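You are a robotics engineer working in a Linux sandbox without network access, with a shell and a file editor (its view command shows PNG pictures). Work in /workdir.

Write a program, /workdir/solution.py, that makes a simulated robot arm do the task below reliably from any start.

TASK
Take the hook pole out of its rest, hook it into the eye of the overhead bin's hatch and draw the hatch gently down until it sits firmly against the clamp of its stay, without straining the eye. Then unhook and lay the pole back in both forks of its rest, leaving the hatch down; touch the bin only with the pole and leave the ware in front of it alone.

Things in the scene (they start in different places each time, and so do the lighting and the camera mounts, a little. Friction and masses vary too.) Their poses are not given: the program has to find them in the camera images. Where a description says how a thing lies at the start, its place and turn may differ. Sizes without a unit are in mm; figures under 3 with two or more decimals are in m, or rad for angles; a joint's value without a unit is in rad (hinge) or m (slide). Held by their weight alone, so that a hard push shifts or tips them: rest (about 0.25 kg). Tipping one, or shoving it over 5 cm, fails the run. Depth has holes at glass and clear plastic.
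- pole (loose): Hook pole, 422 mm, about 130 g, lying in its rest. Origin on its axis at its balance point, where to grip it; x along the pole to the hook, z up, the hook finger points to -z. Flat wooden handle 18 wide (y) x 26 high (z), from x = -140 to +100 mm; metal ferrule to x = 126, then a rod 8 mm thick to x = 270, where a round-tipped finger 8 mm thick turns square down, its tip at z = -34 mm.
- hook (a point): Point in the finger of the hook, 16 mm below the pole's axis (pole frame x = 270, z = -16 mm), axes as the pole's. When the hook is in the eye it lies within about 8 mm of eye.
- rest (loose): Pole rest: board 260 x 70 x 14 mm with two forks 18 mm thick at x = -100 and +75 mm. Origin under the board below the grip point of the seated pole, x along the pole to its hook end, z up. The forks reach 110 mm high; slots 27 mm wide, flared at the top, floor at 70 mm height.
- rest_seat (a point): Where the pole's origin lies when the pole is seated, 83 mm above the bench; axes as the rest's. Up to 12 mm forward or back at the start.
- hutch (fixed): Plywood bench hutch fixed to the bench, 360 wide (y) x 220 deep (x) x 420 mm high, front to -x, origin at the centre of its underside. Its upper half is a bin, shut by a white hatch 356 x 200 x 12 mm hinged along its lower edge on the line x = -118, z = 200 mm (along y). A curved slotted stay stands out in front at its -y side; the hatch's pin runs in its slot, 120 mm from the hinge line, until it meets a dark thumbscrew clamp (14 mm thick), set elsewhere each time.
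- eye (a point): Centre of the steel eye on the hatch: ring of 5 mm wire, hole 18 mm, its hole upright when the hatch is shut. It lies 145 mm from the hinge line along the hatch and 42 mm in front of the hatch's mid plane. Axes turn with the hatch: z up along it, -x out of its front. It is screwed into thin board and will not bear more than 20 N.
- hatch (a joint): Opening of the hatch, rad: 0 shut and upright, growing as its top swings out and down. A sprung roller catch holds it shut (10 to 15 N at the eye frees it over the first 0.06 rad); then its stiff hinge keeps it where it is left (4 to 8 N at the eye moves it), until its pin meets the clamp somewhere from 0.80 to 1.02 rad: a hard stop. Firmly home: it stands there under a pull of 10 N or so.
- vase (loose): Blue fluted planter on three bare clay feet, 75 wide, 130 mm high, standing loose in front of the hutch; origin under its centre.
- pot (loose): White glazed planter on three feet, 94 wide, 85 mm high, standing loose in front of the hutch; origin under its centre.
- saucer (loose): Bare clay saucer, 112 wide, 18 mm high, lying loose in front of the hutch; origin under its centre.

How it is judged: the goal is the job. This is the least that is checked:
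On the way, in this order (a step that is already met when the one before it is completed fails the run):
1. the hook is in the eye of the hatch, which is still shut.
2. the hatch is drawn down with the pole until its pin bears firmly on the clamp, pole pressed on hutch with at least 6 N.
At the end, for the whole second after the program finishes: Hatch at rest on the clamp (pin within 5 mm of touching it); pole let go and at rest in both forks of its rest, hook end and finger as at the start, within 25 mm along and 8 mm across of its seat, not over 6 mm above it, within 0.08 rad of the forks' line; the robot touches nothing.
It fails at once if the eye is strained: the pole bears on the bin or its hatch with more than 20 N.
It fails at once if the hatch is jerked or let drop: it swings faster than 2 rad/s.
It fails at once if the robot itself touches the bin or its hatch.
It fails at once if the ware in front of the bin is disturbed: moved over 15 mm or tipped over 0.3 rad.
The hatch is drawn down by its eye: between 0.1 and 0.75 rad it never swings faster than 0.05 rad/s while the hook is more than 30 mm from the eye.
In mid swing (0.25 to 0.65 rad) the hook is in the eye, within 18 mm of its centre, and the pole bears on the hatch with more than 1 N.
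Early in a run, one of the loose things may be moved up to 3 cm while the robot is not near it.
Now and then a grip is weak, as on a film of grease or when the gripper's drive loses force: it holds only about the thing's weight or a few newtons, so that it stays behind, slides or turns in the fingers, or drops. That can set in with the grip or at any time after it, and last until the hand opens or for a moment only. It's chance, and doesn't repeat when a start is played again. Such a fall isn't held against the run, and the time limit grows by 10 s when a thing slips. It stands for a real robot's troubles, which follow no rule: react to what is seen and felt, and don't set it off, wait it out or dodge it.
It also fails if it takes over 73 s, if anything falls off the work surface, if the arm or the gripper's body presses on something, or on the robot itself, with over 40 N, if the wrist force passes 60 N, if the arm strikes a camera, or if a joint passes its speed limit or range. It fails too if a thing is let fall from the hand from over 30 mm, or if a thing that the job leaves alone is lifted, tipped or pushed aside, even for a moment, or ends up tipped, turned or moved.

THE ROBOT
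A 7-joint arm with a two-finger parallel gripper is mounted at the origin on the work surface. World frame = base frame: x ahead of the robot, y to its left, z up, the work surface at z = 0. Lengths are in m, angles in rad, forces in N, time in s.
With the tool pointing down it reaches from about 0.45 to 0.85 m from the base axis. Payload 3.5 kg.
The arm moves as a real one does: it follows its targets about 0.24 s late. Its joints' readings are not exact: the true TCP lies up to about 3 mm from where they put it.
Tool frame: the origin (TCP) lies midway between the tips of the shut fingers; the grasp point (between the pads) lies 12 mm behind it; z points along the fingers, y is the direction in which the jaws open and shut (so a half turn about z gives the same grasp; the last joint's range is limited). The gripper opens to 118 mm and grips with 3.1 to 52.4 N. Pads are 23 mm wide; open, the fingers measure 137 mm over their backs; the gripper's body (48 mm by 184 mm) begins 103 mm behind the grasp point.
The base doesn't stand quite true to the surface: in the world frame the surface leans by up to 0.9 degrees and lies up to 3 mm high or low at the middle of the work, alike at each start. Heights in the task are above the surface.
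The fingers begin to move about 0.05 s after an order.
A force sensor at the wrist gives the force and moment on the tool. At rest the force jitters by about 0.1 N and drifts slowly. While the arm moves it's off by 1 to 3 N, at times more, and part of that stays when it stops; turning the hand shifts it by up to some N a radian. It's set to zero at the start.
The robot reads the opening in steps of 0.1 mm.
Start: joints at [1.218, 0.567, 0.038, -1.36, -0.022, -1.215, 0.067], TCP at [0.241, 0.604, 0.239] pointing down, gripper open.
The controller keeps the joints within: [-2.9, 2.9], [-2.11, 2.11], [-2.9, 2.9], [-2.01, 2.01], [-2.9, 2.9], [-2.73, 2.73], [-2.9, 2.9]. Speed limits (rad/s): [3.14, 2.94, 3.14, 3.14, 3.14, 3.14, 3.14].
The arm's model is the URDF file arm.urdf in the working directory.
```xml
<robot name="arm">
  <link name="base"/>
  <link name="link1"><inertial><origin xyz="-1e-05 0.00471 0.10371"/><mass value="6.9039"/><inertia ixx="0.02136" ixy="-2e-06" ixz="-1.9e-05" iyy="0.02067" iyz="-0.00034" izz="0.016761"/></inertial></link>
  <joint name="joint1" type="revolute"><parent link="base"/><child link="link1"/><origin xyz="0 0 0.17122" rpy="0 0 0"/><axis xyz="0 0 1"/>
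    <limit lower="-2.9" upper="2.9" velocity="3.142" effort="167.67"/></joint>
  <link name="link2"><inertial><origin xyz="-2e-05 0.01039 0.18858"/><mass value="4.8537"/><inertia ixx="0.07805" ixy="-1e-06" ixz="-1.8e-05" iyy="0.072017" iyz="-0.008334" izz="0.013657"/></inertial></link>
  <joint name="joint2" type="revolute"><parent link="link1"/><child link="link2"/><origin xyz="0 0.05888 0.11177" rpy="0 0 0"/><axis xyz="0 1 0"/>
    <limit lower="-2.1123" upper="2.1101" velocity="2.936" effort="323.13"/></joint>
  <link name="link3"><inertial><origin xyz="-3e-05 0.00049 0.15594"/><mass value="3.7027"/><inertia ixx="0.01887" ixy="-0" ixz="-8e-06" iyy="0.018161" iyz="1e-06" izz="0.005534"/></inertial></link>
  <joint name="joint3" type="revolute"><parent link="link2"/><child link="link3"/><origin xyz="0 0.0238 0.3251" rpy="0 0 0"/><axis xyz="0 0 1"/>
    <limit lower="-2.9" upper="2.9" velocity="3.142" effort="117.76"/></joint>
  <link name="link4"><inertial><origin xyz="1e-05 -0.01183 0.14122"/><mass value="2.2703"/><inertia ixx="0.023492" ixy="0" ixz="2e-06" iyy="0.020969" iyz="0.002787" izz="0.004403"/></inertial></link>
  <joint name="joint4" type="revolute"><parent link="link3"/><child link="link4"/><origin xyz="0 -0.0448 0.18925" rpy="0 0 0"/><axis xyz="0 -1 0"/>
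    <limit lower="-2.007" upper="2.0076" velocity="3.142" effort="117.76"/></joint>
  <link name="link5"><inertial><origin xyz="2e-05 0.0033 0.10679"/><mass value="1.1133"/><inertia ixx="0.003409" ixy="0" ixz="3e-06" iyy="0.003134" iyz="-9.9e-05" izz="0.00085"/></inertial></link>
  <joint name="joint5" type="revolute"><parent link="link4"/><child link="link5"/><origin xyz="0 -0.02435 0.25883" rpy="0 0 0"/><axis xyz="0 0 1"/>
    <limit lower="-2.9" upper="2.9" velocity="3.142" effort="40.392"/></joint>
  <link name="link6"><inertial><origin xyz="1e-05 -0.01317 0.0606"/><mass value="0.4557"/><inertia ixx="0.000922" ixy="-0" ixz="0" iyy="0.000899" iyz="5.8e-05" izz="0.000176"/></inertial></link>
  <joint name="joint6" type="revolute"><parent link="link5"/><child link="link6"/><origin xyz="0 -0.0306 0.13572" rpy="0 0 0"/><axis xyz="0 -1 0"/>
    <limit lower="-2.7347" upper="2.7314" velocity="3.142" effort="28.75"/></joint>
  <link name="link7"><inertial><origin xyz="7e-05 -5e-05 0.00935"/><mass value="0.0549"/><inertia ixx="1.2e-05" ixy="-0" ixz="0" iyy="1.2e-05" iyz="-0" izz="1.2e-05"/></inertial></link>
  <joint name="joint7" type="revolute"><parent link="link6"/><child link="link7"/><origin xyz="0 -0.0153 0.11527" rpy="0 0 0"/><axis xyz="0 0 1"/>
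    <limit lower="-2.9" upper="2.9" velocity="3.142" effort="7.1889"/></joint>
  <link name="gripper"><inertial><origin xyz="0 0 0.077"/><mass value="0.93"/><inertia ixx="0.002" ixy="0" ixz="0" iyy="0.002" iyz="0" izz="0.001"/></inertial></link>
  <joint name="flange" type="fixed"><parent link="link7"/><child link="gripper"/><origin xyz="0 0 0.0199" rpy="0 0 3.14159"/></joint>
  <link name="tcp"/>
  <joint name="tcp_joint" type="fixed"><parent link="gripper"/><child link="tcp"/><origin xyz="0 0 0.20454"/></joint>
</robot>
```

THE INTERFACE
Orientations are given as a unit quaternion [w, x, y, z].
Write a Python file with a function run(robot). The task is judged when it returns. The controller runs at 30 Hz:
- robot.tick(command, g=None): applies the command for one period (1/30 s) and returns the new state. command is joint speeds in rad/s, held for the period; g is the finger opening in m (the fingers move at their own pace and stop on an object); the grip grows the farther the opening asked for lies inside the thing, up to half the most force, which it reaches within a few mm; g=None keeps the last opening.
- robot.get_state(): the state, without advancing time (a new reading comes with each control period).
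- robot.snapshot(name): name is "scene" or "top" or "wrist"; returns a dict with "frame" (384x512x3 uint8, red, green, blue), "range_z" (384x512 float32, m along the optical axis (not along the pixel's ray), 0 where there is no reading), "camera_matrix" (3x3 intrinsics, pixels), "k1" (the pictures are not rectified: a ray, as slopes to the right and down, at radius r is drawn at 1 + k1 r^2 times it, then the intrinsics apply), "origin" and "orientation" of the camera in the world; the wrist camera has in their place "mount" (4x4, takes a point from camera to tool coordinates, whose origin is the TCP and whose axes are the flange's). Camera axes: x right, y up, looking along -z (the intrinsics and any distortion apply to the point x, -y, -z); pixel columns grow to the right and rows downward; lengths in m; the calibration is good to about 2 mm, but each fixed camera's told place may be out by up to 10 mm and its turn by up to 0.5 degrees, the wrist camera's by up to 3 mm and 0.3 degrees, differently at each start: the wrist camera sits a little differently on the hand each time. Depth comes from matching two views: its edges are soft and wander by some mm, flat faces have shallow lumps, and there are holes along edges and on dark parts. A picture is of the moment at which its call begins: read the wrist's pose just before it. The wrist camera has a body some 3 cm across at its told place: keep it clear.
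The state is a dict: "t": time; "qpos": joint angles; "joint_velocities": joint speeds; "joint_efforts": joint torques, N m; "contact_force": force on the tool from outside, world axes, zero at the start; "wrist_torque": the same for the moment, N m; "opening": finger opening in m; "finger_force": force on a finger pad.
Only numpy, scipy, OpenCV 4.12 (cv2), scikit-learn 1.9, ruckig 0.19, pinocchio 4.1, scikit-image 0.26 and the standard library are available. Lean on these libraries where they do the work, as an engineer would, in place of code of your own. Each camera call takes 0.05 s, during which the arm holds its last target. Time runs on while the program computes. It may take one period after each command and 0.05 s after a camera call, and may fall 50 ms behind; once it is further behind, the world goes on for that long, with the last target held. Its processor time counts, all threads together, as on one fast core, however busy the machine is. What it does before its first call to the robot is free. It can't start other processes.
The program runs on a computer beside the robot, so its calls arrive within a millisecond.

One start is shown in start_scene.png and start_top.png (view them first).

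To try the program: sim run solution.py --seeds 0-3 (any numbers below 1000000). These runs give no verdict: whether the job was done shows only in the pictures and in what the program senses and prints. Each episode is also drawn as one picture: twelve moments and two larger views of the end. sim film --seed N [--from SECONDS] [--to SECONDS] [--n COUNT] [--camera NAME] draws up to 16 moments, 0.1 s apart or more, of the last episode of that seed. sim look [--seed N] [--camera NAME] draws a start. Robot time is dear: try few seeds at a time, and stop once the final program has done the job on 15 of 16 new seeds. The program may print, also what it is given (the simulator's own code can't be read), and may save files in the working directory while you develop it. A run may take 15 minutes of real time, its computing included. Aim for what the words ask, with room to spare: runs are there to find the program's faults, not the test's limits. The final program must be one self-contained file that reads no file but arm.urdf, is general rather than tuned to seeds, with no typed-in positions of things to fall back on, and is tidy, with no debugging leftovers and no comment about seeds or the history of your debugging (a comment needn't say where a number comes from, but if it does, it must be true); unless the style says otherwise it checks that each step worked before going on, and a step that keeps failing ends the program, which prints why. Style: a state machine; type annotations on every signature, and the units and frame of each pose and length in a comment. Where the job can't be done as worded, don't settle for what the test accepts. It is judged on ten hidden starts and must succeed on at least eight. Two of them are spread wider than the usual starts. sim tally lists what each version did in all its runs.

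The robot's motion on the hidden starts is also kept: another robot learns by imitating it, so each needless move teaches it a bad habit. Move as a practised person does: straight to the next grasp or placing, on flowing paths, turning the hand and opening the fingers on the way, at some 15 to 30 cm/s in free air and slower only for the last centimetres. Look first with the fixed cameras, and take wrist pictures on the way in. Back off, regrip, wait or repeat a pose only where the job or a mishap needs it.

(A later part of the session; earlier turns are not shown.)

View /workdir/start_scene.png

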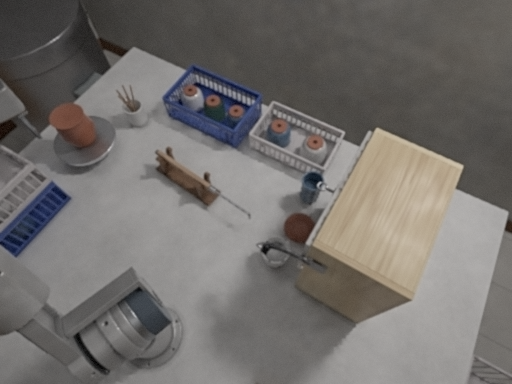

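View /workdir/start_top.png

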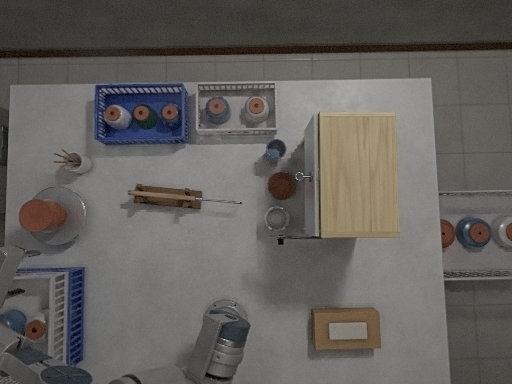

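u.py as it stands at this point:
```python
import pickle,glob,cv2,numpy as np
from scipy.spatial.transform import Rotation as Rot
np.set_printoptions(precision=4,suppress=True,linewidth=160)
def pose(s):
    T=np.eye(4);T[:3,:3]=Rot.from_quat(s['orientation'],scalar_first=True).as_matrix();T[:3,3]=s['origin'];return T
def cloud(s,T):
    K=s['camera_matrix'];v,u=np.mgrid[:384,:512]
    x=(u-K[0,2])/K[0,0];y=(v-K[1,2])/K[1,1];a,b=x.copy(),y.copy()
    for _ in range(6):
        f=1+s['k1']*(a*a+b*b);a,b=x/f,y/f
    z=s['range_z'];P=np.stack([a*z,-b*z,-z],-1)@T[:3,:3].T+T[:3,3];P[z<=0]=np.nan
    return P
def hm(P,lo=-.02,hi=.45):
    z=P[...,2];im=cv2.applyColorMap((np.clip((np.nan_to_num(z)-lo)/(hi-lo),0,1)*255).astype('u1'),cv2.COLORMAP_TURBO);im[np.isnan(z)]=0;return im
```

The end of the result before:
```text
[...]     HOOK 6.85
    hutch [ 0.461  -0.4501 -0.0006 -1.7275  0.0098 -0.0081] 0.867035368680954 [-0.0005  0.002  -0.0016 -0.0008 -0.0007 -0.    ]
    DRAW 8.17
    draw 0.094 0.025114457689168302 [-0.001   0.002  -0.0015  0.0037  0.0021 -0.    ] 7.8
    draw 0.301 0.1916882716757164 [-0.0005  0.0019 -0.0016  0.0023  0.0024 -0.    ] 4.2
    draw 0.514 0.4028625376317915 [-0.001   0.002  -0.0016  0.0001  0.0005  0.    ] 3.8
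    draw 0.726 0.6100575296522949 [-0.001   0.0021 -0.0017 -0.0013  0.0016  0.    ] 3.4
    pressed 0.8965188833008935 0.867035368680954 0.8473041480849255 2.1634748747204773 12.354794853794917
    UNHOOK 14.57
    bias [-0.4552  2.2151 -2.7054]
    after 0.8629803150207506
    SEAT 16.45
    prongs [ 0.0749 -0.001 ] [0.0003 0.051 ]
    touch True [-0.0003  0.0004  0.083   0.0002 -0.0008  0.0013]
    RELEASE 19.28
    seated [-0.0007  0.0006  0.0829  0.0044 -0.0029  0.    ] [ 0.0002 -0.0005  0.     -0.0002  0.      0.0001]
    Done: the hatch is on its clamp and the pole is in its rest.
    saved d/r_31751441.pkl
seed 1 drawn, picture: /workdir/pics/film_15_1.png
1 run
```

View /workdir/pics/film_15_1.png

```bash
cd /workdir; cat > t7.py <<'E'
from u import *
import sys
L,S=pickle.load(open(sys.argv[1],'rb'))
D=np.array(S[-1][1]);T={round(l[2]['t'],3):l[2] for l in L}
for d in D[::int(sys.argv[2])]:print(d.round(3),T[round(d[0],3)]['wrist_torque'].round(2))
E
python3 t7.py d/r_31751441.pkl 3
python3 -c "
from u import *
L,S=pickle.load(open('d/r_31751441.pkl','rb'))
for l in L:
  if 14.4<l[2]['t']<17: print(round(l[2]['t'],2),l[2]['contact_force'].round(1),l[2]['wrist_torque'].round(2))
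r=[x['frame'][...,::-1] for n,s,x in S if n=='wrist']
cv2.imwrite('m.png',np.vstack([np.hstack(r[4:8]),np.hstack(r[8:12])]))" | awk 'NR%2'
```

View /workdir/m.png

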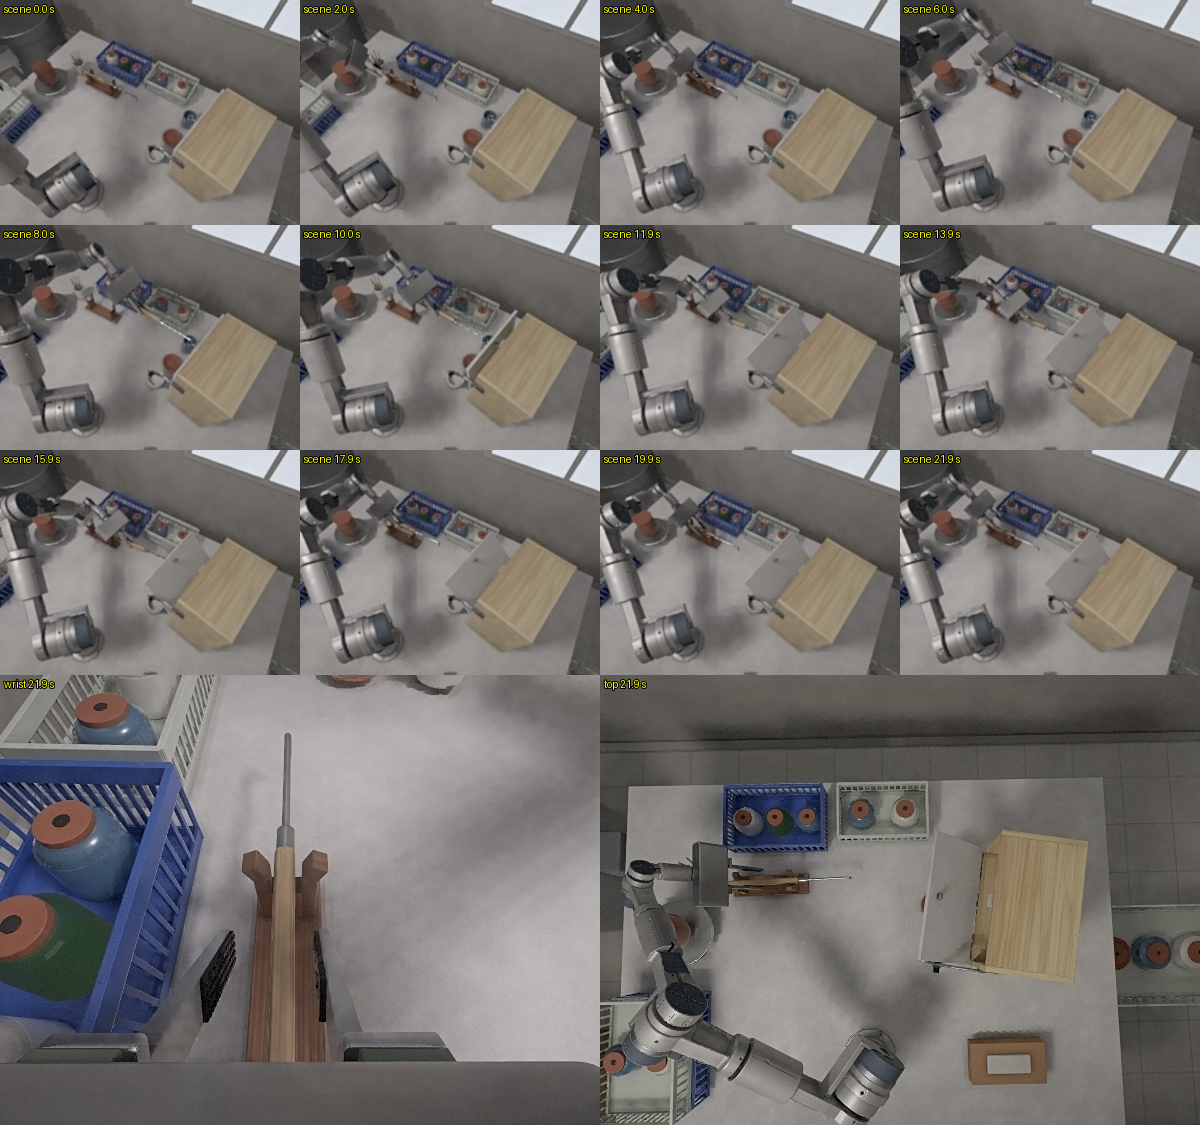

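```text
[ 8.2    0.     0.     0.108 -0.21   0.215 -0.101] [ 0.78 -0.13 -0.01]
[ 8.3    0.     0.     0.261  0.148 -0.014  0.265] [ 0.78 -0.12 -0.  ]
[8.4   0.    0.    0.348 0.129 0.245 0.195] [ 0.78 -0.14 -0.01]
[8.5   0.    0.    0.074 0.02  0.317 0.118] [ 0.78 -0.14 -0.02]
[ 8.6    0.003  0.053  0.293 -0.217 -0.308 -0.151] [ 0.78 -0.14 -0.01]
[ 8.7    0.012  0.1    0.401  0.084 -0.265 -0.016] [ 0.79 -0.14 -0.02]
[ 8.8    0.022  0.1    0.47   0.313 -0.28  -0.243] [ 0.77 -0.12 -0.02]
[ 8.9    0.032  0.1    0.53   0.27  -0.188  0.041] [ 0.78 -0.15 -0.02]
[ 9.     0.042  0.1    0.455  0.242 -0.042 -0.177] [ 0.8  -0.13 -0.01]
[ 9.1    0.052  0.1    2.689  8.715  0.936 -0.686] [-0.42 -0.06  0.51]
[ 9.2    0.062  0.1    8.926  8.488  1.849 -0.155] [-0.56 -0.11  0.72]
[9.3   0.072 0.1   8.442 7.818 1.879 0.107] [-0.6  -0.11  0.76]
[ 9.4    0.087  0.18   8.075  7.234  1.657 -0.165] [-0.6  -0.11  0.79]
[9.55  0.111 0.26  6.686 5.046 1.941 0.617] [-0.32 -0.14  0.74]
[9.65  0.142 0.34  4.202 3.735 1.426 0.637] [-0.01 -0.12  0.52]
[9.75  0.181 0.4   3.417 5.035 1.024 1.069] [-0.15 -0.1   0.51]
[9.85  0.221 0.4   5.457 5.058 1.237 0.899] [-0.24 -0.11  0.61]
[9.95  0.261 0.4   4.959 4.52  1.293 0.419] [-0.29 -0.08  0.62]
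[10.05   0.301  0.4    4.168  3.9    1.918  1.335] [-0.16 -0.08  0.52]
[10.2    0.341  0.4    4.282  3.941  1.154  0.718] [-0.03 -0.05  0.36]
[10.3    0.381  0.4    4.579  4.504  1.438  0.161] [ 0.04 -0.07  0.3 ]
[10.4    0.421  0.4    4.541  4.023  0.847  0.012] [ 0.08 -0.05  0.25]
[10.5    0.461  0.4    4.235  3.885  0.872  0.   ] [ 0.12 -0.05  0.21]
[10.6    0.501  0.4    3.913  3.725  1.309 -0.187] [ 0.14 -0.05  0.18]
[10.75   0.541  0.4    3.906  2.993  0.467 -0.384] [ 0.19 -0.07  0.15]
[10.85   0.581  0.4    2.538  3.062 -0.206  0.473] [ 0.23 -0.05  0.12]
[10.95   0.621  0.4    3.726  3.476  0.429  0.5  ] [ 0.3  -0.06  0.15]
[11.05   0.661  0.4    3.931  3.771 -0.17   0.265] [ 0.32 -0.06  0.13]
[11.15   0.701  0.4    3.874  3.427  0.526 -0.628] [ 0.33 -0.06  0.11]
[11.3    0.738  0.358  3.353  2.733 -0.052 -0.198] [ 0.36 -0.07  0.13]
[11.4    0.77   0.302  2.5    2.841  0.655 -0.569] [ 0.4  -0.07  0.15]
[11.5    0.797  0.245  3.186  3.131  0.505 -0.413] [ 0.43 -0.07  0.22]
[11.6    0.817  0.186  3.417  2.768  0.057 -0.299] [ 0.46 -0.08  0.26]
[11.7    0.832  0.122  3.293  2.792  0.354 -0.879] [ 0.47 -0.07  0.29]
[11.8    0.838  0.025  2.832  2.463  0.549 -0.477] [ 0.52 -0.08  0.26]
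[11.9    0.841  0.025  2.966  2.494  0.405 -0.071] [ 0.55 -0.09  0.23]
[12.     0.843  0.025  3.004  2.87   1.057 -0.923] [ 0.55 -0.1   0.24]
[12.1    0.846  0.025  3.052  2.366  0.778 -0.559] [ 0.54 -0.1   0.25]
[12.2    0.848  0.025  2.779  2.299  0.666 -0.443] [ 0.56 -0.08  0.26]
[12.3    0.851  0.025  2.549  2.463  0.613  0.085] [ 0.55 -0.08  0.26]
[12.4    0.853  0.025  2.872  2.97   0.721 -0.22 ] [ 0.56 -0.09  0.27]
[12.5    0.856  0.025  2.927  2.457  0.42   0.146] [ 0.51 -0.09  0.21]
[12.6    0.858  0.025  2.491  2.542  0.156  0.368] [ 0.5  -0.1   0.12]
[12.7    0.861  0.025  2.52   2.52   0.054  0.552] [ 0.49 -0.1   0.12]
[12.8    0.863  0.025  2.672  2.336  0.214  0.292] [ 0.5  -0.1   0.12]
[12.9    0.866  0.025  2.335  2.069  0.483  0.281] [ 0.5  -0.09  0.12]
[13.     0.868  0.025  2.171  2.666  0.381  0.013] [ 0.5  -0.09  0.12]
[13.1    0.871  0.025  2.443  2.387  0.31   0.047] [ 0.5  -0.09  0.12]
[13.2    0.873  0.025  2.505  2.581 -0.058  0.129] [ 0.48 -0.08  0.04]
[13.3    0.876  0.025  2.117  2.072 -0.027  0.479] [ 0.49 -0.08  0.06]
[13.4    0.878  0.025  2.21   2.422  0.165  0.206] [ 0.46 -0.08  0.06]
[13.5    0.881  0.025  2.292  2.271  0.019  0.284] [ 0.47 -0.08  0.06]
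[13.6    0.883  0.025  2.398  3.123  0.307  0.25 ] [ 0.32 -0.06  0.07]
[13.7    0.886  0.025  3.748  4.223  0.254 -0.038] [ 0.06 -0.01  0.12]
[13.8    0.888  0.025  4.979  5.837  0.579  0.242] [-0.26  0.06  0.17]
[13.9    0.891  0.025  6.612  7.217  0.535  0.369] [-0.58  0.09  0.21]
[14.     0.893  0.025  8.011  8.553  0.501  0.335] [-0.79  0.14  0.24]
[14.1    0.896  0.022  8.751  9.348  0.028  0.574] [-0.94  0.15  0.18]
[14.2    0.897  0.012 10.037 10.444  0.563  0.613] [-1.15  0.17  0.16]
[14.3    0.898  0.003 11.121 11.518  0.436  0.551] [-1.33  0.2   0.16]
[14.4    0.897 -0.004 12.031 12.13   0.252  0.627] [-1.45  0.23  0.16]
[14.5    0.897 -0.005 12.178 12.132  0.081  0.396] [-1.51  0.23  0.17]
14.43 [-1.9 -9.5  4.2] [-1.47  0.23  0.15]
14.5 [-2.  -9.4  4.3] [-1.51  0.23  0.17]
14.57 [-2.3 -9.9  4.7] [-1.5   0.25  0.16]
14.68 [-2.  -9.7  4.6] [-1.51  0.24  0.16]
14.75 [-1.8 -9.9  4.5] [-1.5   0.24  0.17]
14.82 [-2.  -9.9  4.5] [-1.52  0.23  0.16]
14.88 [-1.8 -9.6  4.5] [-1.53  0.23  0.16]
14.95 [-1.8 -9.8  4.6] [-1.52  0.23  0.17]
15.02 [ -2.  -10.2   4.3] [-1.49  0.23  0.16]
15.08 [-1.9 -8.4  3.4] [-1.09  0.16  0.04]
15.15 [-2.1 -5.6  1.4] [-0.35  0.04 -0.16]
15.22 [-2.3 -2.3 -0.6] [ 0.35 -0.08 -0.3 ]
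15.28 [-2.  -0.6 -1.4] [ 0.63 -0.14 -0.47]
15.35 [-0.2  0.9 -1.8] [ 0.98 -0.15 -0.01]
15.42 [-0.3  0.7 -1.4] [ 0.94 -0.15 -0.01]
15.48 [-0.6  0.6 -1.6] [ 0.95 -0.14 -0.02]
15.55 [-0.7  1.  -2.1] [ 0.97 -0.16 -0.03]
15.62 [-0.1  1.  -2.5] [ 1.03 -0.2   0.06]
15.68 [-0.7  1.4 -2.4] [ 0.96 -0.16 -0.03]
15.75 [-1.   3.9 -4.6] [ 1.71 -0.27 -0.1 ]
15.82 [-1.2  4.7 -4.9] [ 1.87 -0.34 -0.56]
15.88 [-1.3  3.4 -2.7] [ 1.41 -0.24 -0.44]
15.95 [-1.   3.2 -2.3] [ 1.36 -0.22 -0.31]
16.02 [-0.4  0.8 -1.1] [ 0.91 -0.17  0.02]
16.08 [-0.6  0.2 -2. ] [ 0.94 -0.16 -0.01]
16.15 [-0.6  0.9 -2.3] [ 0.97 -0.16 -0.01]
16.22 [-0.7  0.3 -2. ] [ 0.93 -0.16  0.02]
16.28 [-0.6  0.9 -2.8] [ 0.98 -0.17 -0.02]
16.35 [-1.1  0.4 -2.3] [ 0.97 -0.17 -0.02]
16.42 [-0.6  0.7 -1.9] [ 0.9  -0.15 -0.  ]
16.53 [-1.1  1.4 -2.1] [ 0.9  -0.15 -0.01]
16.6 [-0.6  1.3 -1.7] [ 0.88 -0.15 -0.01]
16.67 [-0.6  0.6 -1.2] [ 0.85 -0.15 -0.02]
16.73 [-0.3  1.5 -1.1] [ 0.83 -0.13 -0.01]
16.8 [-0.6  0.9 -1. ] [ 0.8  -0.13  0.01]
16.87 [-0.2  0.8 -1.5] [ 0.77 -0.12 -0.02]
16.93 [-0.2  0.6 -1. ] [ 0.81 -0.12 -0.02]
```

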